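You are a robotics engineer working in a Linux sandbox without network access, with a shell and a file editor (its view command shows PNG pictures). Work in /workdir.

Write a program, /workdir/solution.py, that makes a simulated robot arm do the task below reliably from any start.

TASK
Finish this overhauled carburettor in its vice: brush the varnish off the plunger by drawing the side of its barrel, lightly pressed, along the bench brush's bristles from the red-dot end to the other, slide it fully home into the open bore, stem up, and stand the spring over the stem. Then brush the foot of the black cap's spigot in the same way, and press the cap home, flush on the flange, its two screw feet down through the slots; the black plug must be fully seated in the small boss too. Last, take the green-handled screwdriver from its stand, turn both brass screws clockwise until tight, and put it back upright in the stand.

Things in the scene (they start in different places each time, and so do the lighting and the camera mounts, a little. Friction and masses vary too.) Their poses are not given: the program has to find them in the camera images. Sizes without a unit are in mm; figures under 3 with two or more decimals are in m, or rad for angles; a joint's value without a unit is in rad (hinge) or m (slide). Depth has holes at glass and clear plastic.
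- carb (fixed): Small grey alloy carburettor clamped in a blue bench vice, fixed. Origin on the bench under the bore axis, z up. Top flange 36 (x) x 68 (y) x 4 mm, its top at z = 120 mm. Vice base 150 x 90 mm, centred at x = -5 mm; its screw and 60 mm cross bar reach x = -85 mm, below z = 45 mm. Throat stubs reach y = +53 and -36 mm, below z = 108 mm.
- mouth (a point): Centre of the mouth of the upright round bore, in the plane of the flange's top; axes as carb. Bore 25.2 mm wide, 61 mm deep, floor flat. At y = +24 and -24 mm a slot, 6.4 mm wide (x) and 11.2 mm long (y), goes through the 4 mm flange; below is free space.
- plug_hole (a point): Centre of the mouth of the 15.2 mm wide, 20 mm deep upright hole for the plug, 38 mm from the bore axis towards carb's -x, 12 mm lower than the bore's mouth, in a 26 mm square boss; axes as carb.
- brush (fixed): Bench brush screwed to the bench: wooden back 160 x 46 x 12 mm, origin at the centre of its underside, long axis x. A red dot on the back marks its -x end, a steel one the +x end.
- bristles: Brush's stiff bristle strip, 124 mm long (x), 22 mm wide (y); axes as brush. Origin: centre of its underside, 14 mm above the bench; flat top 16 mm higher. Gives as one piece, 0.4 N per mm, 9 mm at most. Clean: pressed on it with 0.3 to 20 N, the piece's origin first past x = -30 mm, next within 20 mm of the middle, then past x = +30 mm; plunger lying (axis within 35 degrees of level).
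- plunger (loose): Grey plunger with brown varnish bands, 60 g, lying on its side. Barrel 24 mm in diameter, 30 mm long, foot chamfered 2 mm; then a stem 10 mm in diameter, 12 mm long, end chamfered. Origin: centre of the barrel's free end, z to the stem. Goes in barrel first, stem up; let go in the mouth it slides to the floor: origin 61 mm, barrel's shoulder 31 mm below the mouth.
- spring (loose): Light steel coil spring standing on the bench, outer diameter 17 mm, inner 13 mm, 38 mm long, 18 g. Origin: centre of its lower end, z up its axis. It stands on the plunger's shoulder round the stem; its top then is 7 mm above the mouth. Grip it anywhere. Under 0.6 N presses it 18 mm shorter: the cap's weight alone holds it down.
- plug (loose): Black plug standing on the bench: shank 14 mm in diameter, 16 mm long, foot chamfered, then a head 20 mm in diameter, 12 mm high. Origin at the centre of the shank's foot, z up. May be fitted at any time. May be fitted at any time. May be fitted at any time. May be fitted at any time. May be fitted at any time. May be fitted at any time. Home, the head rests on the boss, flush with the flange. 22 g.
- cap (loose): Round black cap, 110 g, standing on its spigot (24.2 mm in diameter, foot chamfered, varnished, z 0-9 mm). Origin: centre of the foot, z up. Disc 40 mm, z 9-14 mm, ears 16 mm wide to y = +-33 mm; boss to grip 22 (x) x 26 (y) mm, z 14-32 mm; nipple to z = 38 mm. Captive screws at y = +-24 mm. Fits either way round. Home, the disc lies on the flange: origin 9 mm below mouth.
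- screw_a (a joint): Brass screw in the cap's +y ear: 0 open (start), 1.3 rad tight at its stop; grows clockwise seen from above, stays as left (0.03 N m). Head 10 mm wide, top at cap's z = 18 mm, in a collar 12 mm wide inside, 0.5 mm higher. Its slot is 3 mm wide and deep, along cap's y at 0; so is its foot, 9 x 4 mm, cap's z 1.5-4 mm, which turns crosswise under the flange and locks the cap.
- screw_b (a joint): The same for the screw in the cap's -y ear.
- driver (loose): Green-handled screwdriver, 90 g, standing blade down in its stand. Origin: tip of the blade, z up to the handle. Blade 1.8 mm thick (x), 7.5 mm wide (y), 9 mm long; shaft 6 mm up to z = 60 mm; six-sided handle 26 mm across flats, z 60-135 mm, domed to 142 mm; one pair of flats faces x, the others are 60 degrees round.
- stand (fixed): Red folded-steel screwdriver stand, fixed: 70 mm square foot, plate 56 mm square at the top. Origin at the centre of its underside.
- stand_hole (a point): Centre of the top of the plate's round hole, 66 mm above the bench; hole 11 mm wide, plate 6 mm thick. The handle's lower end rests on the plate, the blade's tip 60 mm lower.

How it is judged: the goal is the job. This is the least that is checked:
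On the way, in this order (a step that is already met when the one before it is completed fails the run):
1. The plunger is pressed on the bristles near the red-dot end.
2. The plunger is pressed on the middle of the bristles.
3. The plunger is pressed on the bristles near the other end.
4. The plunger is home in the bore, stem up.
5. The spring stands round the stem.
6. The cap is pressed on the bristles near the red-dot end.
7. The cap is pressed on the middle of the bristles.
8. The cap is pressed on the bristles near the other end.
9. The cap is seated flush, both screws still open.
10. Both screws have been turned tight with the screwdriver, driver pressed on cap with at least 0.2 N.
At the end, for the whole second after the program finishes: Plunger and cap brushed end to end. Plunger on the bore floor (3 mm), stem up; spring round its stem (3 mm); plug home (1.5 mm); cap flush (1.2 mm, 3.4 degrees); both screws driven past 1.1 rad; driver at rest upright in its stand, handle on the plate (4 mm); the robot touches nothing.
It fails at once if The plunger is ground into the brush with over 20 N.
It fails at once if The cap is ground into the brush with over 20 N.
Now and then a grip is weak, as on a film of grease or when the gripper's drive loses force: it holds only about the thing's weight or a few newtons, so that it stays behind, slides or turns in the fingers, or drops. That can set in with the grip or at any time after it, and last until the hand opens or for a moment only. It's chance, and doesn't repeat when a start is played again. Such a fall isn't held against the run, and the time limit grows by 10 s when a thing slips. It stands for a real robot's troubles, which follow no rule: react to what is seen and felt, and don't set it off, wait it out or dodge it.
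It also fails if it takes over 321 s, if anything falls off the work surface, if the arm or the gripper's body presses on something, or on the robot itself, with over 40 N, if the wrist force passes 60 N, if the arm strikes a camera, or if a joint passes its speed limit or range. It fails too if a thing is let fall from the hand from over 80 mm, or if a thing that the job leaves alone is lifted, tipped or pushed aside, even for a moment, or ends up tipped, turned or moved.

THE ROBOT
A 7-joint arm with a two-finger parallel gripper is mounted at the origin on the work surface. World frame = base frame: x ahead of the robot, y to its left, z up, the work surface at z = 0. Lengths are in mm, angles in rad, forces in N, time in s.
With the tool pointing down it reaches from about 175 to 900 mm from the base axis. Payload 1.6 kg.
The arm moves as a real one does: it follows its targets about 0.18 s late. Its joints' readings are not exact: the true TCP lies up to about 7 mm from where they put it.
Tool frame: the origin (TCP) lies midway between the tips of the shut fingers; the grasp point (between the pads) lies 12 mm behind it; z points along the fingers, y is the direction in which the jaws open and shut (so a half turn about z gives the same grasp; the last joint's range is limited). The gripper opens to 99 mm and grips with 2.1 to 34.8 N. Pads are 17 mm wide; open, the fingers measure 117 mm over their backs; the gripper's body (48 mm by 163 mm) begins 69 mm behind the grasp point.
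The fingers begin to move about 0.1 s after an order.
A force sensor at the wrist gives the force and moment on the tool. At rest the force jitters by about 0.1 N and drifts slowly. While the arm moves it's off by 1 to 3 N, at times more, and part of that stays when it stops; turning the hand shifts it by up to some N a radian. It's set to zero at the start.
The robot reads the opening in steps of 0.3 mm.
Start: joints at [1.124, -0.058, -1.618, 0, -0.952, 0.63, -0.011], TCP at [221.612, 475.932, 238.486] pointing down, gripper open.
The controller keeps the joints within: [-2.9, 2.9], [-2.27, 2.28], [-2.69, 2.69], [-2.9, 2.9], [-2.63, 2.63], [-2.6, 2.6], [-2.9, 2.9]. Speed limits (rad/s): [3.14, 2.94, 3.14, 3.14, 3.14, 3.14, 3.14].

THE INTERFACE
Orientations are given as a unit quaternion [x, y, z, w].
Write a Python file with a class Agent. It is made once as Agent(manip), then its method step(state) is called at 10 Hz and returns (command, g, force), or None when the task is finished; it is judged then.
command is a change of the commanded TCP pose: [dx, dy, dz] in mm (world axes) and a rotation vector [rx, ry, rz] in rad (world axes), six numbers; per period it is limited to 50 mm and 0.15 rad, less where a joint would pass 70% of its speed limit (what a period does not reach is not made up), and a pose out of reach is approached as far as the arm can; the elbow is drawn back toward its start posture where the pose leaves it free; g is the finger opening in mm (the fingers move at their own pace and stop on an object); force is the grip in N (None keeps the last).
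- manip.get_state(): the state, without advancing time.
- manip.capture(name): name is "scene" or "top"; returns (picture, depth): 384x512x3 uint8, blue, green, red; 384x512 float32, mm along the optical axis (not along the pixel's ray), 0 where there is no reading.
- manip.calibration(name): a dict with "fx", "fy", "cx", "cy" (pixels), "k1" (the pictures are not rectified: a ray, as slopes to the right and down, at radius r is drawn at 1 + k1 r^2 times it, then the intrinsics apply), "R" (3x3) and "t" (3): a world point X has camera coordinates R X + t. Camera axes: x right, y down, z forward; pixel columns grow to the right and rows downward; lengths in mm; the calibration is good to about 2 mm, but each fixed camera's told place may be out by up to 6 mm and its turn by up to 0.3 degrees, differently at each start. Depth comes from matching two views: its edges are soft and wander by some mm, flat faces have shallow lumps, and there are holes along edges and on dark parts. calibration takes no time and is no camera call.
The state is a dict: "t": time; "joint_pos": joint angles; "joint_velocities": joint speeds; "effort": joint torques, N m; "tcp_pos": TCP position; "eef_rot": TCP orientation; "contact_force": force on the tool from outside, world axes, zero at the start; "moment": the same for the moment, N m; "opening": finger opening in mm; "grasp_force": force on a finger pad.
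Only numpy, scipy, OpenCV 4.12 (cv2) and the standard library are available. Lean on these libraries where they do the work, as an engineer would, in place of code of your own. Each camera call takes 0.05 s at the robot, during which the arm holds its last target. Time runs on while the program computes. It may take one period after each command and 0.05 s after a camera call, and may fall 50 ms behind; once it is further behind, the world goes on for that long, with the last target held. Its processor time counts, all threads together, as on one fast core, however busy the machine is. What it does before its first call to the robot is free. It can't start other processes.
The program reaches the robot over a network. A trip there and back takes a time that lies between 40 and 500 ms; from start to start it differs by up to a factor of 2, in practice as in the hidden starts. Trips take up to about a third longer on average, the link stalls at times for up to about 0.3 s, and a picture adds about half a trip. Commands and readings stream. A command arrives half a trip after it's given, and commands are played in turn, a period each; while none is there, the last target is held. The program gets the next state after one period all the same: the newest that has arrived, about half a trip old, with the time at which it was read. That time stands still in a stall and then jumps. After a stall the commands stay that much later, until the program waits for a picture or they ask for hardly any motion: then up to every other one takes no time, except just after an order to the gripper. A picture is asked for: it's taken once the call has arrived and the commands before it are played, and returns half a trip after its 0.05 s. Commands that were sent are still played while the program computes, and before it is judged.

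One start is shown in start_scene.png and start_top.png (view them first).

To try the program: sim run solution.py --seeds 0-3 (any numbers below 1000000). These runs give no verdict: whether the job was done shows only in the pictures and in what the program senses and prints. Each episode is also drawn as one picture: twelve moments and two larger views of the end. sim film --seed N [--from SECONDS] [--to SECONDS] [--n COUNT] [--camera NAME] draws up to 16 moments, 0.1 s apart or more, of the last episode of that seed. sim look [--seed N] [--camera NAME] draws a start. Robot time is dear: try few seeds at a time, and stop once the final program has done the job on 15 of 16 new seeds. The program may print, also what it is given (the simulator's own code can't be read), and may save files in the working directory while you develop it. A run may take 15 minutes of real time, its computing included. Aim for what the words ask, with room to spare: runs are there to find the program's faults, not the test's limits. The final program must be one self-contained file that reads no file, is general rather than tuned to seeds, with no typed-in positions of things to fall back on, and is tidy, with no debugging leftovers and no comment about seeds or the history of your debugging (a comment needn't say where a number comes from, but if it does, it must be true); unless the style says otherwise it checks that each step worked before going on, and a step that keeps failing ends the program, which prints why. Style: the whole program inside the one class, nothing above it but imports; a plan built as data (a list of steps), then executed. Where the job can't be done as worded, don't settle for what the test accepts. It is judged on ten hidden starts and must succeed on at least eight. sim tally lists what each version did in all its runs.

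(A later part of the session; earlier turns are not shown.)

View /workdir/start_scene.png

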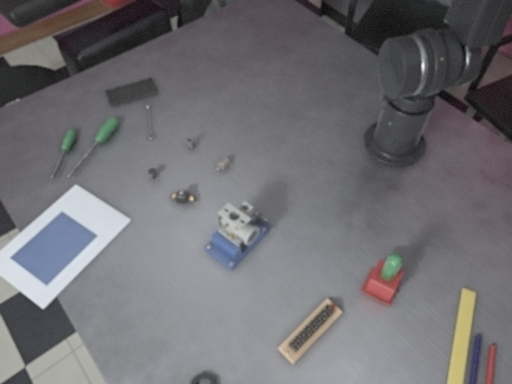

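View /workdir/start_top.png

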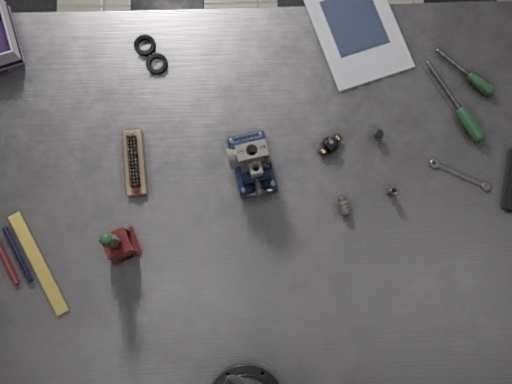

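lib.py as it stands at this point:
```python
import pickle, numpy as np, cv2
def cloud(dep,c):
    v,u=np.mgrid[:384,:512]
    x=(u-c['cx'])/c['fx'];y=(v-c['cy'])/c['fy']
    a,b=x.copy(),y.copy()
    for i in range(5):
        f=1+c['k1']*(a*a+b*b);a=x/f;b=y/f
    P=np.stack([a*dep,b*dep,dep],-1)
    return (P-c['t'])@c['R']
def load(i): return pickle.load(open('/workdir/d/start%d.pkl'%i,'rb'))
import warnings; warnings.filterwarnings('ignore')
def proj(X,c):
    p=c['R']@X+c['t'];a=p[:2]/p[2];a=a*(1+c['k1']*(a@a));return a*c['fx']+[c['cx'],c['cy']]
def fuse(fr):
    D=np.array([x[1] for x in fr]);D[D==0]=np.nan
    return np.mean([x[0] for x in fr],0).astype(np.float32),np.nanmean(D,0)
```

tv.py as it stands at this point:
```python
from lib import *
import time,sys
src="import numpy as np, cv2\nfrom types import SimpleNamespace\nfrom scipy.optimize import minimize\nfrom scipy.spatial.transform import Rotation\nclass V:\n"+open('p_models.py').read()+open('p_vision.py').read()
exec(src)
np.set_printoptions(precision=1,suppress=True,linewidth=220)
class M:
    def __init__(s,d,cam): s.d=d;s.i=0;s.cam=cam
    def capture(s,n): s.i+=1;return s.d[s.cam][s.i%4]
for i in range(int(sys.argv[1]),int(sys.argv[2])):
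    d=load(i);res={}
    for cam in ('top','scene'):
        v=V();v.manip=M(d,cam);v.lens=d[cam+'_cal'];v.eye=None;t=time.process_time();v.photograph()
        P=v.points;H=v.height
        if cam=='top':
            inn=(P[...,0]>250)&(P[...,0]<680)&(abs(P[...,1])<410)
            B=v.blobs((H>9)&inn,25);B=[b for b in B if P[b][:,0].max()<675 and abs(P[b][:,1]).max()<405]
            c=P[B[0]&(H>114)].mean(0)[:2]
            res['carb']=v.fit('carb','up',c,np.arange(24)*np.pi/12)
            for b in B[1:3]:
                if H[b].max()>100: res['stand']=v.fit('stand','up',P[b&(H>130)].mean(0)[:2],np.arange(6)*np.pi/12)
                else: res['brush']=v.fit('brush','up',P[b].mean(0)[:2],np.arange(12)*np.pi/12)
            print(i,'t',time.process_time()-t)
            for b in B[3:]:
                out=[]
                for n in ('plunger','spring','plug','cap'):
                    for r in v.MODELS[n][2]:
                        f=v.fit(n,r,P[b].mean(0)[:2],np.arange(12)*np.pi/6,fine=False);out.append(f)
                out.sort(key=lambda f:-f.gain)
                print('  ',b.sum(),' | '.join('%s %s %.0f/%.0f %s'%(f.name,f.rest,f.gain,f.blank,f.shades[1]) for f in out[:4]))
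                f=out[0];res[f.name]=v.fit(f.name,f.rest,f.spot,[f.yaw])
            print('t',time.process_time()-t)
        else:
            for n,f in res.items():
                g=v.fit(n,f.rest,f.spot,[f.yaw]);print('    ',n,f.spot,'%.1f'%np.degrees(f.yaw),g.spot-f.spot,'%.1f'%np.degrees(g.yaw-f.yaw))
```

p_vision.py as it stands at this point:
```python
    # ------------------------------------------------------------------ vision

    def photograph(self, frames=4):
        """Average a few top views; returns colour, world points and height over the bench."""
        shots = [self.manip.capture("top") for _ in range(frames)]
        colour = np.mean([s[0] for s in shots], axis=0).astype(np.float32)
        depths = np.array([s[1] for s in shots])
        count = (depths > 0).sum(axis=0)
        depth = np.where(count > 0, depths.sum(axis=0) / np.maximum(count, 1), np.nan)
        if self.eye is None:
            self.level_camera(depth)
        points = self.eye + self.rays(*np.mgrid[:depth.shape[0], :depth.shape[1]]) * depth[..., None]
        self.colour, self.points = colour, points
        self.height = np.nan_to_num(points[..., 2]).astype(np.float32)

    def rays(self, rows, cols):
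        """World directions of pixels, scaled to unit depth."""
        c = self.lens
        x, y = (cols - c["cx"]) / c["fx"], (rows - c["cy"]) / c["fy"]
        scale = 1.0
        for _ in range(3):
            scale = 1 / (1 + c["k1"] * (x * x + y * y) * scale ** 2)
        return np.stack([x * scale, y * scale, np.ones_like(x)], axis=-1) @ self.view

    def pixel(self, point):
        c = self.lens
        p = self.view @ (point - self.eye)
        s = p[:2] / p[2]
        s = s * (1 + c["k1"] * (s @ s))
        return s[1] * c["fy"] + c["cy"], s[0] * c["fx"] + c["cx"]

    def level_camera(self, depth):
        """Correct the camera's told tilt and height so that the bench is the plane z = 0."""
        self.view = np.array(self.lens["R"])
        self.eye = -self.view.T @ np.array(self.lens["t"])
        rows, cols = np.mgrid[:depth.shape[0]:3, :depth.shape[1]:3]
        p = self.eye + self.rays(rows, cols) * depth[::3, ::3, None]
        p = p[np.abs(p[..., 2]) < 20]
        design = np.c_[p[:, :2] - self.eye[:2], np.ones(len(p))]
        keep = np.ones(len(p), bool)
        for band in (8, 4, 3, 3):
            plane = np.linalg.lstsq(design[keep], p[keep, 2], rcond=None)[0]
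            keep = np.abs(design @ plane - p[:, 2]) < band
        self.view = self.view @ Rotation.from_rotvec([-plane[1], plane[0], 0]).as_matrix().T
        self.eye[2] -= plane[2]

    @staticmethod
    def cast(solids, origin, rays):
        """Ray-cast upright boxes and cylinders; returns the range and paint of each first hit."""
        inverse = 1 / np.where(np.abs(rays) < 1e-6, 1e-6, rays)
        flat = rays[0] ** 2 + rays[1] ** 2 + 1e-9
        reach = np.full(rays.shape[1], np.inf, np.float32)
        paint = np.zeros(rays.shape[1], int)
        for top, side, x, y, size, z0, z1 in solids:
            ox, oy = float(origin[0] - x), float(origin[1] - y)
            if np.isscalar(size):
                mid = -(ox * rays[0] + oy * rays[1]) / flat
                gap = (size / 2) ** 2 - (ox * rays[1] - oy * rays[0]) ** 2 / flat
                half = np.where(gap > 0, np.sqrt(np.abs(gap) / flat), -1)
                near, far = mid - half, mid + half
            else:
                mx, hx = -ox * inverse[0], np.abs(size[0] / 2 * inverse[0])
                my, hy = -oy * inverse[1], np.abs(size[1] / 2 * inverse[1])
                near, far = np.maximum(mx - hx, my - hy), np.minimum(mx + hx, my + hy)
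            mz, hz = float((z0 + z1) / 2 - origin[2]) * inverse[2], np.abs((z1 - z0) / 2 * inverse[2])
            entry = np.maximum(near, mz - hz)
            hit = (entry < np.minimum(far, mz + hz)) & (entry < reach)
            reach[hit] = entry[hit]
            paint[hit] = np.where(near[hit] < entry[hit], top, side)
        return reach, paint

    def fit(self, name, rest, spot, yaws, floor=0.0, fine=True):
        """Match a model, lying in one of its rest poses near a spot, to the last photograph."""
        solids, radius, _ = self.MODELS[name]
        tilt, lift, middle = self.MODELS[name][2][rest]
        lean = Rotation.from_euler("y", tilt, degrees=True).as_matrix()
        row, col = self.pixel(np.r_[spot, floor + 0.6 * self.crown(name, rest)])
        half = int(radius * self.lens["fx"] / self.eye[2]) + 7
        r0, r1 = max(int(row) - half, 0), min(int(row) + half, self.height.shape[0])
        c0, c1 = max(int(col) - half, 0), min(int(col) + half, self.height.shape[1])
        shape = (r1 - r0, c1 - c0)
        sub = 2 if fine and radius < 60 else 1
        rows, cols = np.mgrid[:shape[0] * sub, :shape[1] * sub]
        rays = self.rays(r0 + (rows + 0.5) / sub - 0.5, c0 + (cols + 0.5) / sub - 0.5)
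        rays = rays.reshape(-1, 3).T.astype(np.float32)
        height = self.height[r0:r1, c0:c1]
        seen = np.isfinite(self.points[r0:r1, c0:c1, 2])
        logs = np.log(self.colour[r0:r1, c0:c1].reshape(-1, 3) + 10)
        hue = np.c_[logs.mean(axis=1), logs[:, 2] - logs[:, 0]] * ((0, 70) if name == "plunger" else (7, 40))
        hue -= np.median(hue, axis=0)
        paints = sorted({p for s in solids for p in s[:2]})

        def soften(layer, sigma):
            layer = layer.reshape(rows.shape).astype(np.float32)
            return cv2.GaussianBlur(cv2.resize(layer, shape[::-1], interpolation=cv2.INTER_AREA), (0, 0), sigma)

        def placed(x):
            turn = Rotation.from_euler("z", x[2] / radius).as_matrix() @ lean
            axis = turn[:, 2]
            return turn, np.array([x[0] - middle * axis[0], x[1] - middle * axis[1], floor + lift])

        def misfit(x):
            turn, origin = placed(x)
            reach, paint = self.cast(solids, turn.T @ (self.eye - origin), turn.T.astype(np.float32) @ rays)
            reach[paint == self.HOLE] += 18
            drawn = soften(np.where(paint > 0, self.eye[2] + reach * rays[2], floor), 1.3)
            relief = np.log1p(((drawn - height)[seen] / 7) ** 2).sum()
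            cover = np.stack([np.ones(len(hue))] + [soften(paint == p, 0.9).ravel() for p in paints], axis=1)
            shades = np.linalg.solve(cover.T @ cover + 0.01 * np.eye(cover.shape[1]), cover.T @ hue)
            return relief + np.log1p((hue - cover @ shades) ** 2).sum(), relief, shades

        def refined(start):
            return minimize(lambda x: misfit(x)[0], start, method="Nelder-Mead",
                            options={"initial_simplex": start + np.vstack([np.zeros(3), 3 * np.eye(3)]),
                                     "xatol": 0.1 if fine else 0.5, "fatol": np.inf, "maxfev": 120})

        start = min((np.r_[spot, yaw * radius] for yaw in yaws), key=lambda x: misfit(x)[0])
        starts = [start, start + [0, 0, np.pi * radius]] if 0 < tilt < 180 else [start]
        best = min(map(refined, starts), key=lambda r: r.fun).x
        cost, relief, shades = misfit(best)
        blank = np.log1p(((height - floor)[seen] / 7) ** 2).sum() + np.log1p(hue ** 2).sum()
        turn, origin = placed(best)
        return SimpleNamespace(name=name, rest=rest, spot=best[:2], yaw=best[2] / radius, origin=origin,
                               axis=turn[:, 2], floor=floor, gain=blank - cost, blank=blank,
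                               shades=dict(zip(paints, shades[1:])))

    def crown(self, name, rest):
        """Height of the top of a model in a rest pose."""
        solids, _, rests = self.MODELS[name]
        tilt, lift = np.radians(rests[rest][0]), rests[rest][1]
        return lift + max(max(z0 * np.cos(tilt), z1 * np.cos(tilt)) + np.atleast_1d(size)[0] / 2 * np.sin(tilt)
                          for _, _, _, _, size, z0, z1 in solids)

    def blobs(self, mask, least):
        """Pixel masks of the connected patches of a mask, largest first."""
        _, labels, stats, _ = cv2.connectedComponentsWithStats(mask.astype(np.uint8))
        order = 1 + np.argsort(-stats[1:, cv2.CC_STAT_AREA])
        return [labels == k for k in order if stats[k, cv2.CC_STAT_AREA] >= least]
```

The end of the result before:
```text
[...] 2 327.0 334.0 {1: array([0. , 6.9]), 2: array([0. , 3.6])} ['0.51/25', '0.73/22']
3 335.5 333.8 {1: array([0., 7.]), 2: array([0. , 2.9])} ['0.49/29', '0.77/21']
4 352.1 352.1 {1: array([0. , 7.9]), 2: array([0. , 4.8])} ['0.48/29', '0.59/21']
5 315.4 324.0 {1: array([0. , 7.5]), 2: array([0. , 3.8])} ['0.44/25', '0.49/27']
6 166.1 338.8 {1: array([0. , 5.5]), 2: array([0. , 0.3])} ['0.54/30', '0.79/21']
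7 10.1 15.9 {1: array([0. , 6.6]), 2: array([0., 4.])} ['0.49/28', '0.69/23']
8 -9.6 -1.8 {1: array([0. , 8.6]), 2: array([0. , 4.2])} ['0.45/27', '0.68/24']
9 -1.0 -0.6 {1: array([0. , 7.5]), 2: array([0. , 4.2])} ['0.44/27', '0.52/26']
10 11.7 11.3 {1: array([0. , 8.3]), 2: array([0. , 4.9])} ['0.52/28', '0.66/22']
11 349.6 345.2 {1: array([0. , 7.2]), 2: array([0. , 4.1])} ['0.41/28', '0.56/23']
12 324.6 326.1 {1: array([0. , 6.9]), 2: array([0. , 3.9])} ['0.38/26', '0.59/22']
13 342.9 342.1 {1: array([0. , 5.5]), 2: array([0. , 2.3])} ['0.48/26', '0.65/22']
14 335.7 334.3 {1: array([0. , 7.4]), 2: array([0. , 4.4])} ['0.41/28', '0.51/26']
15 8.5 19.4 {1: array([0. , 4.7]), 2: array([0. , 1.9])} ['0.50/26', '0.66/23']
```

```bash
cd /workdir; cat > ik.py <<'E'
import numpy as np
from scipy.spatial.transform import Rotation as Ro
from scipy.optimize import least_squares
np.set_printoptions(precision=2,suppress=True)
L=[[0,0,279],[0,13.479,0],[0,0,360.48],[0,0,0],[0,-7.539,467.83],[0,0,132.29],[0,0,298.48],[0,0,0]]
def fk(q):
    p=np.array(L[0],float);r=Ro.identity()
    for i in range(7):
        r=r*Ro.from_euler('zyyzyyz'[i],[1,1,-1,1,-1,1,1][i]*q[i]);p=p+r.apply(L[i+1])
    return p,r
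def ik(p,yaw,tilt):
    R=Ro.from_euler('z',yaw)*Ro.from_euler('y',np.pi-tilt)
    def f(q):
        a,r=fk(q);return np.r_[a-p,(r*R.inv()).as_rotvec()*300,(q[4]+1)*2]
    return least_squares(f,[np.arctan2(p[1],p[0]),-.2,-1.9,0,-1,.5,0]).x
if __name__=='__main__':
    for t in (45,55,60):
        for r in (470,500,560): print(t,r,ik([r,0,135],0,np.radians(t)),ik([r,0,180],0,np.radians(t)))
    print(ik([400,-240,8],.6,-.61),ik([620,290,30],-.3,-.61),ik([620,290,160],-.3,-.61))
E
python3 ik.py
cat > p_head.py <<'E'
from types import SimpleNamespace

import cv2
import numpy as np
from scipy.optimize import minimize
from scipy.spatial.transform import Rotation


class Agent:
    """Finishes the carburettor: the top camera finds things, touch does the fine work.

    Lengths are in mm. The tool's attitude is a yaw and a tilt: the jaws shut at right angles to
    the yaw direction, and a positive tilt points the fingers along it. Every action is a
    generator that yields one command per period and raises RuntimeError when a check fails.
    """

    TRIES = 5
    PICK_TILT = np.radians(-35)
    UP = np.array([0.0, 0.0, 1.0])
    WIDTH = {"plug": 20.0, "plunger": 24.0, "spring": 17.0, "cap": 22.0, "driver": 26.0}
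    FORCE = {"plug": 20.0, "plunger": 30.0, "spring": 15.0, "cap": 32.0, "driver": 34.0}

E
cat > p_core.py <<'E'
    def __init__(self, manip):
        # Each step: what it does, the part that must be in the hand, the action, its arguments.
        self.plan = [
            ("find everything", None, self.survey),
            ("measure the flange by touch", None, self.gauge_flange),
            ("seat the plug", "plug", self.seat_plug),
            ("brush the plunger", "plunger", self.brush),
            ("slide the plunger home", "plunger", self.insert_plunger),
            ("stand the spring over the stem", "spring", self.stand_spring),
            ("brush the cap", "cap", self.brush),
            ("press the cap home", "cap", self.seat_cap),
            ("tighten the first screw", "driver", self.tighten, 1),
            ("tighten the second screw", "driver", self.tighten, -1),
            ("put the screwdriver back", "driver", self.return_driver),
        ]
        self.manip = manip
        self.lens = manip.calibration("top")
        self.eye = None
        self.state = manip.get_state()
        self.gap, self.force = self.state["opening"], 20.0
        self.bias = np.zeros(3)
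        self.shift = np.zeros(3)        # from the camera's coordinates to the arm's
        self.things = {}
        self.held = None                # name of the part in the hand
        self.hold = None                # its origin in the tool frame
        self.carb_top = 120.0
        self.blade_turn = 0.0
        self.run = self.execute()

    def step(self, state):
        self.state = state
        command = next(self.run, None)
        return None if command is None else (command, self.gap, self.force)

    def execute(self):
        for title, part, action, *arguments in self.plan:
            for attempt in range(self.TRIES):
                try:
                    if attempt:
                        yield from self.recover(part)
                    if part and self.held != part:
                        yield from self.take(part)
                    yield from action(*arguments)
                    print(f"{self.state['t']:5.1f} s  done: {title}")
                    break
                except RuntimeError as trouble:
                    print(f"{self.state['t']:5.1f} s  could not {title}: {trouble}")
            else:
                print(f"Giving up: could not {title} in {self.TRIES} tries.")
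                return

    # ------------------------------------------------------------------ geometry

    @staticmethod
    def along(yaw):
        return np.array([np.cos(yaw), np.sin(yaw), 0.0])

    @staticmethod
    def across(yaw):
        return np.array([-np.sin(yaw), np.cos(yaw), 0.0])

    @staticmethod
    def bearing(vector):
        return np.arctan2(vector[1], vector[0])

    @staticmethod
    def nearest(angle, wanted, period=np.pi):
        """The equivalent of an angle that lies nearest to a wanted one."""
        return angle + period * np.round((wanted - angle) / period)

    @staticmethod
    def attitude(yaw, tilt):
        return Rotation.from_euler("ZY", [yaw, np.pi - tilt])

    def place(self, name):
        """Origin of a thing seen by the camera, in the arm's coordinates."""
        return self.things[name].origin + self.shift

    def tcp_for(self, point, yaw, tilt=0.0):
        """Where the TCP must be to put the held part's origin at a point."""
        return point - self.attitude(yaw, tilt).apply(self.hold)

    @property
    def tcp(self):
        return np.array(self.state["tcp_pos"])

    @property
    def load(self):
        return self.state["contact_force"] - self.bias

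    # ------------------------------------------------------------------ motion

    def adopt_pose(self):
        """Take the measured pose of the resting arm as the commanded one."""
        turn = Rotation.from_quat(self.state["eef_rot"])
        self.pos, self.turn = self.tcp, turn
        self.yaw = self.nearest(self.bearing(turn.apply([0, 1, 0])) - np.pi / 2, self.bearing(self.pos), 2 * np.pi)
        self.tilt = np.arcsin(turn.apply(self.UP) @ self.along(self.yaw))

    def tick(self, pos=None, yaw=None, tilt=None):
        """Command a pose for one period, and watch the part in the hand."""
        pos = self.pos if pos is None else np.array(pos, float)
        self.yaw = self.yaw if yaw is None else yaw
        self.tilt = self.tilt if tilt is None else tilt
        turn = self.attitude(self.yaw, self.tilt)
        command = np.r_[pos - self.pos, (turn * self.turn.inv()).as_rotvec()]
        self.pos, self.turn = pos, turn
        yield command
        if self.held and self.state["opening"] < self.WIDTH[self.held] - 4:
            part, self.held = self.held, None
            raise RuntimeError(f"the {part} slipped out of the fingers")

    def wait(self, periods):
        for _ in range(periods):
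            yield from self.tick()

    def move(self, pos=None, yaw=None, tilt=None, speed=280.0, limit=25.0):
        """A smooth straight move, which backs off if it meets something."""
        start = np.r_[self.pos, self.yaw, self.tilt]
        goal = np.r_[self.pos if pos is None else pos, self.yaw if yaw is None else yaw,
                     self.tilt if tilt is None else tilt]
        length, angle = np.linalg.norm(goal[:3] - start[:3]), np.linalg.norm(goal[3:] - start[3:])
        periods = int(10 * max(1.5 * length / speed, np.sqrt(length) / 14, 1.5 * angle / 1.35)) + 1
        before = np.linalg.norm(self.load)
        for k in range(1, periods + 1):
            share = k / periods
            pose = start + (goal - start) * share ** 2 * (3 - 2 * share)
            yield from self.tick(pose[:3], *pose[3:])
            if np.linalg.norm(self.load) > before + limit:
                yield from self.tick(self.tcp + 3 * self.load / np.linalg.norm(self.load))
                raise RuntimeError("the hand met something on its way")

    def settle(self, tolerance=0.35):
        for _ in range(15):
            yield from self.tick()
            twist = (Rotation.from_quat(self.state["eef_rot"]) * self.turn.inv()).magnitude()
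            if np.linalg.norm(self.tcp - self.pos) < tolerance and twist < 0.01 * tolerance + 0.002:
                return

    def mean_force(self, periods=3):
        readings = []
        for _ in range(periods):
            yield from self.tick()
            readings.append(self.state["contact_force"])
        return np.mean(readings, axis=0)

    def tare(self):
        yield from self.settle(0.5)
        self.bias = yield from self.mean_force()

    def travel(self, pos, yaw, tilt=0.0):
        """Up, across and down to a pose, just high enough to clear what lies on the way."""
        a, line = self.pos[:2], pos[:2] - self.pos[:2]
        level = 40.0
        for name, top in (("carb", self.carb_top), ("stand", 148.0)):
            spot = self.place(name)[:2]
            share = np.clip((spot - a) @ line / (line @ line + 1e-9), 0, 1)
            if np.linalg.norm(a + share * line - spot) < 125:
                level = max(level, top)
        hang = max(self.hold[2], 15.0) if self.held else 5.0
        level += self.shift[2] + hang + 14
        if self.pos[2] < level:
            yield from self.move(np.r_[a, level])
        yield from self.move(np.r_[pos[:2], max(level, pos[2])], yaw, tilt)
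        if pos[2] < level:
            yield from self.move(pos)

    def descend(self, lowest, press=4.0, comply=False, lead=2.0):
        """Go down until stopped by a force or a height is reached; returns whether it was stopped.

        The command never runs more than `lead` ahead of the measured height, which bounds the
        force however late the readings are. With `comply` the hand gives way to side forces.
        """
        trail = []
        for _ in range(int(10 * (self.pos[2] - lowest)) + 40):
            pos, load, z = self.pos.copy(), self.load, self.tcp[2]
            touching = load[2] > min(1.5, press / 2)
            pos[2] = max(pos[2] - lead / 4, z - (press / 8 + 0.15 if touching else lead), lowest)
            if comply:
                side = np.linalg.norm(load[:2])
                pos[:2] += load[:2] * 0.06 * max(0.0, 1 - 0.6 / (side + 1e-9))
            yield from self.tick(pos)
            trail = trail + [(self.state["t"], self.tcp[2])] if self.load[2] > press / 2 else []
            old = [height for t, height in trail if t < self.state["t"] - (0.65 if comply else 0.25)]
            if old and old[-1] - self.tcp[2] < 0.12:
                return True
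            if self.tcp[2] < lowest + 0.3:
                return False
        return True

    def feel_height(self, expected, doubt):
        """Touch down near an expected TCP height; returns the height found, and lifts off again."""
        yield from self.move(np.r_[self.pos[:2], expected + doubt])
        yield from self.tare()
        if not (yield from self.descend(expected - doubt)):
            raise RuntimeError("nothing was felt where a surface should be")
        found = self.tcp[2]
        yield from self.move(np.r_[self.pos[:2], found + 2])
        return found

    # ------------------------------------------------------------------ gripper

    def open(self, gap):
        self.held, self.gap = None, gap
        for _ in range(12):
            yield from self.tick()
            if self.state["opening"] > gap - 2:
                return

    def close(self, width, force, follow=False):
        """Shut gently on something about `width` wide; returns the opening reached.

        With `follow` the hand lets a fixed object centre it between the jaws.
        """
        self.force = force
        self.gap = min(self.gap, self.state["opening"])
        jaw, trail = self.across(self.yaw), []
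        for _ in range(45):
            self.gap = self.gap - 4 if self.gap > max(width - 4, 4) else 0.0
            side = self.load @ jaw
            pull = jaw * ((self.tcp - self.pos) @ jaw) if follow and abs(side) > 0.7 else 0
            yield from self.tick(self.pos + pull)
            if self.gap == 0:
                trail.append((self.state["t"], self.state["opening"]))
                old = [opening for t, opening in trail if t < self.state["t"] - 0.35]
                if old and abs(old[-1] - self.state["opening"]) < 0.2 and not (follow and abs(side) > 1.2):
                    break
        return self.state["opening"]

    def grip(self, name, origin, width=None):
        """Grip a part whose origin is known, and check that the grip is right."""
        width = width or self.WIDTH[name]
        opening = yield from self.close(width, self.FORCE[name])
        if abs(opening - width) > 1.2:
            raise RuntimeError(f"the fingers closed to {opening:.1f} mm on the {name}")
        self.held, self.hold = name, self.turn.inv().apply(origin - self.pos)

E
cat > p_job.py <<'E'
    # ------------------------------------------------------------------ finding things

    def survey(self):
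        self.photograph()
        self.state = self.manip.get_state()
        self.adopt_pose()
        self.park = (self.pos, self.yaw)
        yield from self.tick()
        height, points = self.height, self.points
        blue, green, red = np.moveaxis(np.log(self.colour + 10), 2, 0)
        bench = (np.abs(height) < 4) & (height != 0)
        warmth = red - blue - np.median((red - blue)[bench])
        ruddy = red - green - np.median((red - green)[bench])
        patches = [b for b in self.blobs(height > 9, 25) if np.linalg.norm(points[b].mean(axis=0)[:2]) < 900]

        def best(name, wanted, top, turns):
            fits = [self.fit(name, next(iter(self.MODELS[name][2])), points[b & (height > top)].mean(axis=0)[:2], turns)
                    for b in patches if wanted(b) and (b & (height > top)).any()]
            if not fits:
                raise RuntimeError(f"the {name} is not in sight")
            self.things[name] = max(fits, key=lambda f: f.gain / f.blank)

        def sized(b, low, high):
            return low < np.linalg.norm(np.ptp(points[b][:, :2] @ np.linalg.svd(np.cov(points[b][:, :2].T))[0][:, :1])) < high

        circle = np.arange(24) * np.pi / 12
        best("carb", lambda b: (warmth[b] < -0.3).sum() > 150 and height[b].max() < 140, 113, circle)
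        best("stand", lambda b: (ruddy[b] > 0.3).sum() > 150 and height[b].max() < 170, 130, circle[:6])
        best("brush", lambda b: sized(b, 135, 185) and (warmth[b] > 0.2).sum() > 100 and height[b].max() < 45, 20, circle[:12])
        best("cap", lambda b: sized(b, 40, 85) and 30 < height[b].max() < 48, 20, circle[:12])
        best("plunger", lambda b: sized(b, 28, 56) and warmth[b].mean() > 0.025 and height[b].max() < 33, 15, circle[::2])

        brush = self.things["brush"]
        ends = [self.pixel(brush.origin + sign * 71 * self.along(brush.yaw) + 12 * self.UP) for sign in (-1, 1)]
        reds = [cv2.getRectSubPix(ruddy, (5, 5), (col, row)).mean() for row, col in ends]
        brush.yaw += np.pi * (reds[1] > reds[0])

        # The plug shows a wide, evenly black disc; the steel spring is dark only in its hollow.
        grey = self.colour.mean(axis=2)
        disc = cv2.getStructuringElement(cv2.MORPH_ELLIPSE, (7, 7))
        blackness = cv2.dilate(grey, disc) / cv2.medianBlur(grey.astype(np.uint8), 31)
        taken = [thing.spot for thing in self.things.values()]
        small = [b for b in patches if sized(b, 12, 38) and 17 < height[b].max() < 42
                 and min(np.linalg.norm(points[b].mean(axis=0)[:2] - spot) for spot in taken) > 30]
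        if len(small) < 2:
            raise RuntimeError("the plug and the spring are not both in sight")
        small.sort(key=lambda b: np.linalg.norm(points[b].mean(axis=0)[:2] - self.things["cap"].spot))
        for name, b in zip(("plug", "spring"), sorted(small[:2], key=lambda b: blackness[b].min())):
            self.things[name] = self.fit(name, "up", points[b].mean(axis=0)[:2], [0.0])

    def gauge_flange(self):
        """Touch and grip the flange to learn where the arm's own readings put the bore."""
        carb = self.things["carb"]
        mouth = self.place("carb") + 120 * self.UP
        yaw = self.nearest(carb.yaw, self.bearing(mouth))
        self.gap = 44.0
        yield from self.travel(mouth + 14 * self.UP, yaw)
        mouth[2] = yield from self.feel_height(mouth[2], 11)

        def centre(spot, heading, width, gap):
            self.gap = gap
            if self.pos[2] > mouth[2]:
                yield from self.move(spot + 3 * self.UP, heading)
                yield from self.settle(1.0)
            yield from self.move(spot - 5 * self.UP, speed=40, limit=8)
            yield from self.tare()
            opening = yield from self.close(width, 15.0, follow=True)
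            found = self.tcp
            yield from self.open(gap)
            if abs(opening - width) > 1.5:
                raise RuntimeError(f"the flange measured {opening:.1f} mm instead of {width} mm")
            return (found - spot) @ self.across(heading) * self.across(heading)

        side = self.across(yaw)
        mouth += yield from centre(mouth, yaw, 68, 99.0)
        yield from self.move(mouth + 3 * self.UP)
        first = yield from centre(mouth + 23 * side, yaw + np.pi / 2, 36, 66.0)
        second = yield from centre(mouth - 23 * side + first, yaw + np.pi / 2, 36, 50.0)
        self.mouth = mouth + first + second / 2
        self.carb_yaw = carb.yaw + second @ self.along(yaw) / 46
        self.shift = self.mouth - 120 * self.UP - carb.origin

    # ------------------------------------------------------------------ picking up

    def take(self, name):
        if name == "driver":
            yield from self.take_driver()
        elif name == "plunger":
            yield from self.take_plunger()
        else:
            yield from self.take_standing(name)

    def take_standing(self, name):
        """Centre a standing part with one pinch, then grip it a quarter turn further round."""
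        low, high, width = {"plug": (12, 18.5, 20), "spring": (5, 29, 17), "cap": (22, 16.5, 26)}[name]
        foot = self.place(name)
        radial = self.bearing(foot)
        yaw = self.nearest(self.things[name].yaw, radial) if name == "cap" else radial + np.pi / 4
        self.gap = width + 22.0
        yield from self.travel(foot + 45 * self.UP, yaw)
        yield from self.move(foot + low * self.UP, speed=80, limit=10)
        yield from self.settle()
        opening = yield from self.close(width, 12.0)
        if abs(opening - width) > 2:
            raise RuntimeError(f"the fingers closed to {opening:.1f} mm on the {name}")
        yield from self.open(width + 20.0)
        yield from self.move(foot + max(low, high) * self.UP, yaw - np.copysign(np.pi / 2, yaw - radial))
        yield from self.move(foot + high * self.UP)
        yield from self.settle()
        yield from self.grip(name, foot)

    def take_plunger(self):
        """Grip the barrel near its shoulder, the hand leaning so that it can later be stood up."""
        foot = self.place("plunger")
        yaw = self.nearest(self.things["plunger"].yaw, self.bearing(foot), 2 * np.pi)
        spot = foot + 19.5 * self.along(yaw)
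        corner = 8.5 * abs(np.sin(self.PICK_TILT))
        self.gap = 46.0
        yield from self.travel(spot + 35 * self.UP, yaw, self.PICK_TILT)
        touch = yield from self.feel_height(self.shift[2] + corner, 5)
        foot[2] = touch - corner + 12
        yield from self.settle()
        yield from self.grip("plunger", foot)

    def take_driver(self):
        """Find a pair of the handle's flats by the opening they give, then grip the next pair."""
        tip = self.place("stand") + 6 * self.UP
        yaw = self.nearest(self.things["stand"].yaw, self.bearing(tip) + np.pi / 2, np.pi / 2)
        self.gap = 52.0
        yield from self.travel(tip + 150 * self.UP, yaw)
        yield from self.move(tip + 85 * self.UP, speed=120, limit=10)
        way, last = 1, np.inf
        for _ in range(5):
            yield from self.settle()
            opening = yield from self.close(28, 8.0)
            yield from self.open(42.0)
            if not 24.5 < opening < 31.5:
                raise RuntimeError(f"the fingers closed to {opening:.1f} mm on the handle")
            skew = np.pi / 6 - np.arccos(min(opening / 30.02, 1))
            if skew < 0.05:
                break
            way, last = -way if skew > last - 0.02 else way, skew
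            yaw += way * skew
            yield from self.move(yaw=yaw)
        yield from self.move(yaw=yaw - np.pi / 3)
        yield from self.settle()
        yield from self.grip("driver", tip)
        self.stand_pose = (tip, self.yaw)
        yield from self.move(self.pos + 75 * self.UP, speed=120)

    def recover(self, part):
        raise RuntimeError("no recovery")
        yield

    # ------------------------------------------------------------------ the work

    def insert(self, hole, yaw, tilt, depth, press, tries):
        """Lower the held part's origin into a hole, trying offsets (along, across, turn) if it stops on the rim."""
        above = self.tcp_for(hole, yaw, tilt)
        for forward, sideways, twist in tries:
            offset = forward * self.along(yaw) + sideways * self.across(yaw)
            yield from self.move(np.r_[self.pos[:2], max(self.pos[2], above[2] + 2)])
            yield from self.move(above + offset + 2 * self.UP, yaw + twist)
            yield from self.tare()
            yield from self.descend(above[2] - depth, press, comply=True)
            reached = above[2] - self.tcp[2]
            if reached > 4.5:
                return reached
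            if reached < -3:
                break
        raise RuntimeError(f"the {self.held} does not enter")

    RING = [(0, 0, 0), (2.5, 0, 0), (-2.5, 0, 0), (0, 2.5, 0), (0, -2.5, 0), (5, 0, 0), (-5, 0, 0)]

    def seat_plug(self):
        hole = self.mouth - 38 * self.along(self.carb_yaw) - 12 * self.UP
        yaw = self.nearest(self.carb_yaw, self.bearing(hole))
        yield from self.travel(self.tcp_for(hole + 8 * self.UP, yaw), yaw)
        yield from self.insert(hole, yaw, 0.0, 18, 5.0, self.RING)
        yield from self.open(32.0)
        yield from self.press_home(self.mouth[2], "plug")

    def press_home(self, top, name):
        """Press on a fitted part with shut fingers and check the height of its top."""
        yield from self.move(np.r_[self.pos[:2], top + 6])
        yield from self.settle(2.0)
        self.gap = 0.0
        proud = (yield from self.feel_height(top, 3)) - top
        if abs(proud) > 0.9:
            raise RuntimeError(f"the {name} stands {proud:.1f} mm proud")

    def brush(self):
        """Draw the held part along the bristles, from the red dot to the other end."""
        name, heading = self.held, self.things["brush"].yaw
        middle = self.place("brush") + 30 * self.UP
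        yaw = self.nearest(heading, self.bearing(middle))
        tilt, stroke = 0.0, 48 * self.along(heading)
        if name == "plunger":
            tilt = self.PICK_TILT
            middle += 12 * self.UP - 7 * self.along(yaw)
        start = self.tcp_for(middle - stroke, yaw, tilt)
        yield from self.travel(start + 5 * self.UP, yaw, tilt)
        yield from self.tare()
        while self.load[2] < 1.3:
            if self.pos[2] < start[2] - 9:
                raise RuntimeError(f"the bristles were not felt under the {name}")
            yield from self.tick(np.r_[self.pos[:2], max(self.pos[2] - 0.5, self.tcp[2] - 2.5)])
        yield from self.move(np.r_[self.pos[:2], self.tcp[2] - 0.8])
        yield from self.wait(4)
        yield from self.move(self.pos + 2 * stroke, speed=60, limit=10)
        yield from self.settle(1.0)
        pressed = yield from self.mean_force()
        yield from self.move(self.pos + 10 * self.UP)
        yield from self.tare()
        if pressed[2] - self.bias[2] < 0.7:
            raise RuntimeError(f"the {name} was not pressed on the bristles to the end")

    def insert_plunger(self):
        yaw, tilt = self.bearing(self.mouth), self.PICK_TILT + np.pi / 2
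        above = self.tcp_for(self.mouth + 25 * self.UP, yaw, tilt)
        yield from self.travel(above, yaw)
        yield from self.move(tilt=tilt)
        reached = yield from self.insert(self.mouth, yaw, tilt, 9.5, 6.0, self.RING)
        yield from self.open(40.0)
        yield from self.wait(3)
        yield from self.move(self.pos + 40 * self.UP)
        yield from self.move(tilt=0.0)

    def stand_spring(self):
        yaw = self.nearest(self.yaw, self.bearing(self.mouth))
        yield from self.travel(self.tcp_for(self.mouth + 6 * self.UP, yaw), yaw)
        yield from self.settle()
        low = self.mouth + 1.5 * self.UP
        yield from self.move(low, speed=30, limit=5)
        for angle in np.arange(10) * np.pi / 4:
            yield from self.tick(low + self.along(angle))
        yield from self.move(low)
        yield from self.settle()
        yield from self.open(30.0)
        yield from self.move(self.mouth + 11 * self.UP)
        yield from self.settle(1.0)
        if (yield from self.close(17, 8.0)) > 5:
            raise RuntimeError("the spring stands too high")

    def seat_cap(self):
        yaw = self.nearest(self.carb_yaw + np.pi / 2, self.bearing(self.mouth) + np.pi / 2)
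        yield from self.travel(self.tcp_for(self.mouth + 12 * self.UP, yaw), yaw)
        tries = [(0, 0, 0), (0, 0, 0.04), (0, 0, -0.04), (2, 0, 0), (-2, 0, 0), (0, 0, 0.08), (0, 0, -0.08)]
        yield from self.insert(self.mouth, yaw, 0.0, 12, 8.0, tries)
        self.cap_pose = (np.r_[self.tcp[:2], self.mouth[2] - 9], self.yaw)
        yield from self.open(36.0)
        yield from self.press_home(self.mouth[2] + 29, "cap")
        self.carb_top = 149.0

    def tighten(self, side):
        foot, cap_yaw = self.cap_pose
        head = foot + 24 * side * self.along(cap_yaw) + 18 * self.UP
        for turn in (0, 1, 2):
            blade = self.blade_turn + turn * np.pi / 3
            yaw = self.nearest(cap_yaw + blade, self.bearing(head) + 0.75)
            above = self.tcp_for(head, yaw)
            if turn == 0:
                yield from self.travel(above + 6 * self.UP, yaw)
            for offset in (0, 1, -1):
                yield from self.move(np.r_[self.pos[:2], above[2] + 2])
                yield from self.move(above + 2 * self.UP + offset * self.across(cap_yaw), yaw)
                yield from self.tare()
                yield from self.descend(above[2] - 6, 4.0)
                depth = above[2] - self.tcp[2]
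                print("depth", turn, offset, depth, self.tcp - self.pos)
                if depth > 1.7:
                    break
            else:
                continue
            break
        else:
            raise RuntimeError("no slot")
        self.blade_turn = blade
        zero = self.state["moment"][2]
        start = self.yaw
        while self.state["moment"][2] - zero < 0.15 and start - self.yaw < 1.9:
            yield from self.tick(yaw=self.yaw - (0.07 if start - self.yaw < 1.1 else 0.025))
        print("turned", start - self.yaw, self.state["moment"][2] - zero)
        yield from self.move(yaw=self.yaw + 0.2)
        yield from self.wait(3)
        yield from self.move(self.pos + 10 * self.UP)

    def return_driver(self):
        tip, yaw = self.stand_pose
        hole = tip + 60 * self.UP
        yield from self.travel(self.tcp_for(hole + 8 * self.UP, yaw), yaw)
        yield from self.insert(hole, yaw, 0.0, 12, 4.0, self.RING)
        seat = self.tcp_for(tip, yaw)[2]
        yield from self.move(np.r_[self.pos[:2], seat + 4], speed=50, limit=6)
        yield from self.descend(seat - 4)
        yield from self.open(52.0)
        yield from self.move(self.pos + 85 * self.UP)
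        yield from self.settle(2.0)

E
python3 - <<'E'
s=open('p_vision.py').read()
s=s.replace("""[soften(paint == p, 0.9).ravel() for p in paints]""","""[soften(layer, 1.0).ravel() for layer in layers]""")
s=s.replace("""            cover = np.stack""","""            layers = [(paint == 1) + 0.5 * (paint == 2)] if name == "plunger" else [paint == p for p in paints]
            cover = np.stack""")
open('p_vision.py','w').write(s)
E
cat > build.sh <<'E'
cat p_head.py p_models.py p_core.py p_job.py p_vision.py > solution.py
cat solution.py devtail.py > dev.py
E
cat > devtail.py <<'E'

import pickle, sys
_Base=Agent
class Agent(_Base):
    def __init__(s,m):
        s.log=[];s.pics=[];s.key='%d'%abs(m.calibration('top')['t'][0]*1000);print('KEY',s.key)
        _Base.__init__(s,m)
    def photograph(s,*a,**k):
        r=_Base.photograph(s,*a,**k);s.pics.append((s.state['t'],s.colour,s.points,s.eye,s.view,s.lens));pickle.dump(s.pics,open('/workdir/d/pic%s.pkl'%s.key,'wb'));return r
    def step(s,st):
        r=_Base.step(s,st)
        g=s.run;names=[]
        while g is not None and getattr(g,'gi_frame',None): names.append(g.gi_code.co_name);g=g.gi_yieldfrom
        row=dict(st,p=s.pos.copy(),yaw=s.yaw,tilt=s.tilt,gap=s.gap,f=s.force,load=s.load,tag='/'.join(names[1:-1]),held=s.held)
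        if not hasattr(s,'fh'): s.fh=open('/workdir/d/log%s.pkl'%s.key,'wb')
        pickle.dump(row,s.fh);s.fh.flush()
        return r
    def gauge_flange(s):
        yield from _Base.gauge_flange(s)
        print('   shift',s.shift.round(1),'dyaw %.2f'%np.degrees(s.carb_yaw-s.things['carb'].yaw),'mouth',s.mouth.round(1),'standyaw %.0f'%np.degrees(s.things['stand'].yaw))
    def close(s,w,f,*a,**k):
        r=yield from _Base.close(s,w,f,*a,**k)
        if VERB: print('   %.1f close %.1f -> %.1f  f %.0f/%.1f yaw %.0f d'%(s.state['t'],w,r,f,s.state['grasp_force'],np.degrees(s.yaw)),(s.tcp-s.pos).round(1),s.load.round(1))
        return r
    def feel_height(s,e,d):
        r=yield from _Base.feel_height(s,e,d)
        if VERB: print('   %.1f height err %.2f'%(s.state['t'],r-e))
        return r
    def insert(s,hole,yaw,tilt,*a,**k):
        r=yield from _Base.insert(s,hole,yaw,tilt,*a,**k)
        if VERB: print('   %.1f insert %.2f'%(s.state['t'],r),(s.tcp-s.tcp_for(hole,yaw,tilt)).round(1),s.load.round(1))
        return r
VERB=1
E
cat > lg.py <<'E'
import pickle,sys,numpy as np
np.set_printoptions(precision=2,suppress=True,linewidth=250)
def rd(k):
    K={l.split()[0]:l.split()[1] for l in open('/workdir/seedkeys.txt')}
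    f=open('/workdir/d/log%s.pkl'%K[str(k)],'rb');L=[]
    while 1:
        try: L.append(pickle.load(f))
        except Exception: return L
if __name__=='__main__':
    st=int(sys.argv[4]) if len(sys.argv)>4 else 1
    for l in [l for l in rd(sys.argv[1]) if float(sys.argv[2])<=l['t']<=float(sys.argv[3])][::st]:
        print('%.2f'%l['t'],l['tag'][-34:],l['tcp_pos'].round(1),(l['p']-l['tcp_pos']).round(1),'%.2f'%l['yaw'],l['load'].round(1),l['moment'],'%.1f %.1f'%(l['opening'],l['grasp_force']))
E
cat > go.sh <<'E'
sh build.sh; sim run ${2:-dev.py} --seeds $1 > last.txt 2>&1; cat last.txt >> all.txt
awk '/^seed [0-9]+:/{s=$2;gsub(":","",s)} /KEY/{print s,$2}' last.txt >> seedkeys.txt; cat last.txt
E
sh build.sh
cat > tv.py <<'E'
from lib import *
import time,io
exec(open('solution.py').read())
np.set_printoptions(precision=1,suppress=True,linewidth=220)
class M:
    def __init__(s,d): s.d=d;s.i=0
    def capture(s,n): s.i+=1;return s.d[n][s.i%4]
    def calibration(s,n): return s.d[n+'_cal']
    def get_state(s): return s.d['st']
for i in range(16):
    a=Agent(M(load(i)));t=time.process_time()
    for _ in a.survey(): pass
    print(i,'%.1f'%(time.process_time()-t),' '.join('%s%s%.0f(%.2f)'%(n,f.spot.round(),(np.degrees(f.yaw)+180)%360-180,f.gain/f.blank) for n,f in a.things.items()))
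E
OMP_NUM_THREADS=1 python3 tv.py
```

```text
45 470 [-0.05 -0.81 -2.51  0.05 -1.   -0.34 -0.07] [-0.04 -0.89 -2.47  0.04 -1.   -0.22 -0.06]
45 500 [-0.04 -0.64 -2.42  0.05 -1.   -0.42 -0.07] [-0.04 -0.72 -2.38  0.04 -1.   -0.3  -0.06]
45 560 [-0.03 -0.38 -2.25  0.05 -1.   -0.52 -0.07] [-0.03 -0.46 -2.22  0.04 -1.   -0.4  -0.05]
55 470 [-0.16 -0.98 -2.67  0.27 -1.   -0.49 -0.33] [-0.08 -1.07 -2.62  0.11 -1.   -0.36 -0.14]
55 500 [-0.24 -0.76 -2.58  0.5  -1.   -0.59 -0.6 ] [-0.09 -0.85 -2.52  0.14 -1.   -0.49 -0.17]
55 560 [ 0.07 -0.41 -2.37 -0.26 -1.   -0.77  0.29] [-0.09 -0.53 -2.35  0.21 -1.   -0.63 -0.25]
60 470 [-0.32 -1.15 -2.8   0.57 -1.   -0.47 -0.67] [-0.16 -1.2  -2.71  0.24 -1.   -0.41 -0.28]
60 500 [-0.44 -0.87 -2.75  1.   -1.   -0.55 -1.18] [-0.25 -0.93 -2.62  0.49 -1.   -0.53 -0.57]
60 560 [ 0.01 -0.4  -2.41 -0.08 -1.   -0.91  0.08] [ 0.05 -0.53 -2.4  -0.2  -1.   -0.77  0.22]
[-0.19  0.41 -1.69 -0.42 -1.    0.51 -0.66] [ 0.25  1.01 -0.73  0.32 -1.    0.92  0.58] [ 0.24  0.88 -0.68  0.35 -1.    1.09  0.64]
0 0.4 carb[545. -11.]-23(0.51) stand[373. 315.]61(0.54) brush[574. 274.]7(0.57) cap[ 606. -318.]165(0.54) plunger[ 435. -231.]-20(0.75) plug[ 548. -226.]3(0.44) spring[ 476. -370.]-1(0.43)
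1 0.4 carb[530.  59.]20(0.53) stand[365. 264.]1(0.58) brush[541. 260.]-2(0.56) cap[ 570. -213.]127(0.43) plunger[ 402. -237.]-30(0.76) plug[ 480. -354.]0(0.47) spring[ 586. -302.]3(0.46)
2 0.4 carb[519.  -6.]-19(0.51) stand[356. 300.]69(0.55) brush[559. 268.]-13(0.51) cap[ 559. -209.]54(0.46) plunger[ 435. -228.]-31(0.76) plug[ 588. -339.]15(0.43) spring[ 465. -350.]4(0.43)
3 0.4 carb[506. -12.]3(0.52) stand[378. 268.]-1(0.44) brush[533. 258.]-10(0.57) cap[ 545. -190.]123(0.56) plunger[ 411. -228.]-25(0.70) plug[ 585. -316.]1(0.52) spring[ 481. -364.]1(0.33)
4 0.4 carb[559.  13.]-20(0.52) stand[382. 292.]-2(0.52) brush[557. 253.]-10(0.58) cap[ 589. -337.]20(0.42) plunger[ 432. -208.]-8(0.76) plug[ 465. -368.]1(0.52) spring[ 568. -192.]7(0.33)
5 0.4 carb[551.  41.]-11(0.50) stand[342. 320.]74(0.60) brush[531. 254.]-13(0.56) cap[ 470. -352.]110(0.46) plunger[ 408. -239.]-45(0.78) plug[ 563. -219.]2(0.39) spring[ 606. -344.]6(0.30)
Traceback (most recent call last):
  File "/workdir/tv.py", line 12, in <module>
    for _ in a.survey(): pass
             ~~~~~~~~^^
  File "<string>", line 312, in survey
  File "<string>", line 305, in best
RuntimeError: the carb is not in sight
```

```bash
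cd /workdir; sed -i 's/np.radians(-35)/np.radians(-45)/' p_head.py; sed -i 's/(warmth\[b\] < -0.3).sum() > 150 and height\[b\].max() < 140/(warmth[b] < -0.1).sum() > 150 and height[b].max() < 135/; s/(ruddy\[b\] > 0.3).sum() > 150/(ruddy[b] > 0.1).sum() > 150/; s/(warmth\[b\] > 0.2).sum() > 100/(warmth[b] > 0.08).sum() > 100/' p_job.py; sh build.sh; OMP_NUM_THREADS=1 python3 tv.py && sh go.sh 0
```

```text
0 0.4 carb[545. -11.]-23(0.51) stand[373. 315.]61(0.54) brush[574. 274.]7(0.57) cap[ 606. -318.]165(0.54) plunger[ 435. -231.]-20(0.75) plug[ 548. -226.]3(0.44) spring[ 476. -370.]-1(0.43)
1 0.4 carb[530.  59.]20(0.53) stand[365. 264.]1(0.58) brush[541. 260.]-2(0.56) cap[ 570. -213.]127(0.43) plunger[ 402. -237.]-30(0.76) plug[ 480. -354.]0(0.47) spring[ 586. -302.]3(0.46)
2 0.4 carb[519.  -6.]-19(0.51) stand[356. 300.]69(0.55) brush[559. 268.]-13(0.51) cap[ 559. -209.]54(0.46) plunger[ 435. -228.]-31(0.76) plug[ 588. -339.]15(0.43) spring[ 465. -350.]4(0.43)
3 0.4 carb[506. -12.]3(0.52) stand[378. 268.]-1(0.44) brush[533. 258.]-10(0.57) cap[ 545. -190.]123(0.56) plunger[ 411. -228.]-25(0.70) plug[ 585. -316.]1(0.52) spring[ 481. -364.]1(0.33)
4 0.4 carb[559.  13.]-20(0.52) stand[382. 292.]-2(0.52) brush[557. 253.]-10(0.58) cap[ 589. -337.]20(0.42) plunger[ 432. -208.]-8(0.76) plug[ 465. -368.]1(0.52) spring[ 568. -192.]7(0.33)
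5 0.4 carb[551.  41.]-11(0.50) stand[342. 320.]74(0.60) brush[531. 254.]-13(0.56) cap[ 470. -352.]110(0.46) plunger[ 408. -239.]-45(0.78) plug[ 563. -219.]2(0.39) spring[ 606. -344.]6(0.30)
6 0.4 carb[532.   1.]-6(0.54) stand[369. 271.]20(0.62) brush[573. 269.]-5(0.59) cap[ 586. -324.]155(0.59) plunger[ 400. -244.]-17(0.72) plug[ 475. -363.]6(0.61) spring[ 566. -222.]7(0.37)
7 0.4 carb[535.  50.]-13(0.53) stand[373. 288.]79(0.43) brush[537. 274.]9(0.57) cap[ 450. -367.]145(0.52) plunger[ 431. -208.]10(0.77) plug[ 599. -325.]10(0.50) spring[ 547. -224.]1(0.47)
8 0.4 carb[522.  56.]13(0.54) stand[346. 286.]76(0.49) brush[574. 252.]-4(0.55) cap[ 602. -330.]140(0.51) plunger[ 412. -228.]-10(0.77) plug[ 455. -382.]2(0.54) spring[ 580. -228.]9(0.40)
9 0.4 carb[562.  -4.]13(0.48) stand[348. 290.]63(0.56) brush[570. 280.]12(0.54) cap[ 560. -196.]15(0.42) plunger[ 418. -214.]-2(0.77) plug[ 484. -350.]3(0.46) spring[ 615. -337.]9(0.41)
10 0.4 carb[562. -21.]-16(0.55) stand[363. 312.]80(0.63) brush[556. 239.]10(0.63) cap[ 468. -376.]146(0.52) plunger[ 408. -215.]5(0.74) plug[ 594. -323.]-1(0.42) spring[ 553. -200.]7(0.38)
11 0.4 carb[506.  13.]-21(0.54) stand[384. 299.]1(0.35) brush[532. 279.]-10(0.55) cap[ 463. -364.]149(0.50) plunger[ 423. -230.]-10(0.77) plug[ 581. -222.]5(0.45) spring[ 609. -340.]8(0.42)
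12 0.4 carb[514.  53.]-15(0.49) stand[383. 311.]1(0.58) brush[544. 248.]-11(0.60) cap[ 591. -336.]23(0.47) plunger[ 411. -215.]-35(0.77) plug[ 567. -193.]-2(0.38) spring[ 451. -350.]7(0.31)
13 0.3 carb[556.  48.]-11(0.55) stand[385. 321.]18(0.46) brush[532. 280.]-14(0.64) cap[ 553. -196.]6(0.56) plunger[ 420. -249.]-17(0.79) plug[ 612. -338.]2(0.45) spring[ 475. -348.]-6(0.34)
14 0.4 carb[550.   8.]17(0.49) stand[359. 300.]65(0.56) brush[556. 268.]6(0.63) cap[ 471. -375.]37(0.47) plunger[ 405. -220.]-25(0.77) plug[ 558. -186.]4(0.43) spring[ 586. -334.]2(0.36)
15 0.4 carb[547.  43.]-20(0.55) stand[365. 318.]20(0.62) brush[560. 247.]-4(0.65) cap[ 479. -356.]23(0.63) plunger[ 420. -236.]12(0.81) plug[ 593. -311.]1(0.45) spring[ 560. -192.]3(0.35)
seed 0: ran (243.36 s, 0.2 s of it while the program computed)
  peaks (forces smoothed over 0.04 s; joint_speed as a share of its limit): {'wrist_N': 13.15, 'joint_speed': 0.46}
  printed:
    KEY 35693
      0.7 s  done: find everything
       9.1 height err 3.43
       13.0 close 68.0 -> 67.7  f 15/15.1 yaw -22 d [ 0.1 -0.   0.3] [-0.7  0.3 -0.6]
       22.5 close 36.0 -> 35.9  f 15/15.0 yaw 68 d [0.2 0.5 0.3] [-0.5  2.6 -2.9]
       28.0 close 36.0 -> 35.6  f 15/15.0 yaw 68 d [0.2 0.4 0.5] [ 1.   0.4 -0.4]
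       shift [-0.7  4.9  3.4] dyaw 0.50 mouth [544.3  -5.7 123.4] standyaw 61
     28.4 s  done: measure the flange by touch
       34.0 close 20.0 -> 19.6  f 12/12.0 yaw 23 d [0.1 0.4 0.4] [ 0.6 -0.5  0. ]
       38.0 close 20.0 -> 19.0  f 20/20.0 yaw -67 d [0.2 0.4 0.4] [ 0.5 -1.6  0. ]
       48.6 insert 15.48 [  0.5   0.4 -15.5] [-1.2  0.1  6. ]
       53.5 height err -0.23
     53.5 s  done: seat the plug
       61.2 height err -2.04
       64.0 close 24.0 -> 23.4  f 30/29.7 yaw -23 d [0.1 0.4 0.4] [-0.1  0.2 -0.4]
     77.3 s  done: brush the plunger
       87.6 insert 9.23 [ 0.1  0.3 -9.2] [-0.3 -0.3 -0.1]
     89.7 s  done: slide the plunger home
       95.9 close 17.0 -> 16.3  f 12/12.0 yaw 7 d [0.2 0.3 0.5] [0.  0.2 0.2]
       99.7 close 17.0 -> 16.0  f 15/15.0 yaw -83 d [0.2 0.4 0.4] [-0.3 -0.8 -0.1]
       111.0 close 17.0 -> 0.5  f 8/0.0 yaw -83 d [0.2 0.3 0.5] [-0.3 -0.7 -0.2]
    111.0 s  done: stand the spring over the stem
       117.0 close 26.0 -> 25.8  f 12/12.0 yaw -16 d [0.2 0.3 0.5] [ 0.4 -0.1 -0. ]
       122.3 close 22.0 -> 21.8  f 32/32.0 yaw -106 d [0.3 0.3 0.4] [-0.2 -1.   0.5]
    136.6 s  done: brush the cap
       145.0 insert 8.46 [ 0.7  0.4 -8.5] [-1.1 -0.3  7.1]
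       149.0 height err -0.21
    149.0 s  done: press the cap home
       155.2 close 28.0 -> 26.9  f 8/7.8 yaw 151 d [0.1 0.3 0.4] [-1.  -0.5  0.3]
       158.2 close 28.0 -> 26.4  f 8/7.9 yaw 155 d [0.2 0.4 0.5] [-1.  -0.6  0.1]
       162.4 close 26.0 -> 26.1  f 34/33.2 yaw 95 d [-0.9 -0.1  0.2] [-2.6 -0.2  2. ]
    depth 0 0 0.20799894466307478 [0.27072275 0.36403429 0.63500595]
    depth 0 1 0.29010066248758903 [0.32724593 0.34268432 0.62610686]
    depth 0 -1 0.20333684644006667 [0.37180413 0.34976556 0.65572214]
    depth 1 0 0.13694696743058898 [0.31502092 0.36118481 0.65994345]
    depth 1 1 0.10874065796417653 [0.34741016 0.36183427 0.65383876]
    depth 1 -1 3.01867608461842 [0.32088728 0.40026399 0.64670643]
    turned 1.9200000000000006 0.02884416327368592
    190.7 s  done: tighten the first screw
    depth 0 0 3.128255831311833 [0.36211457 0.31631187 0.64938314]
    turned 1.9200000000000006 0.04443738812780794
    203.6 s  done: tighten the second screw
       236.8 insert 11.55 [ -2.3   0.2 -11.6] [-0.2 -0.2  0.5]
    242.0 s  done: put the screwdriver back
seed 0 drawn, picture: /workdir/pics/film_22_0.png
1 run
```

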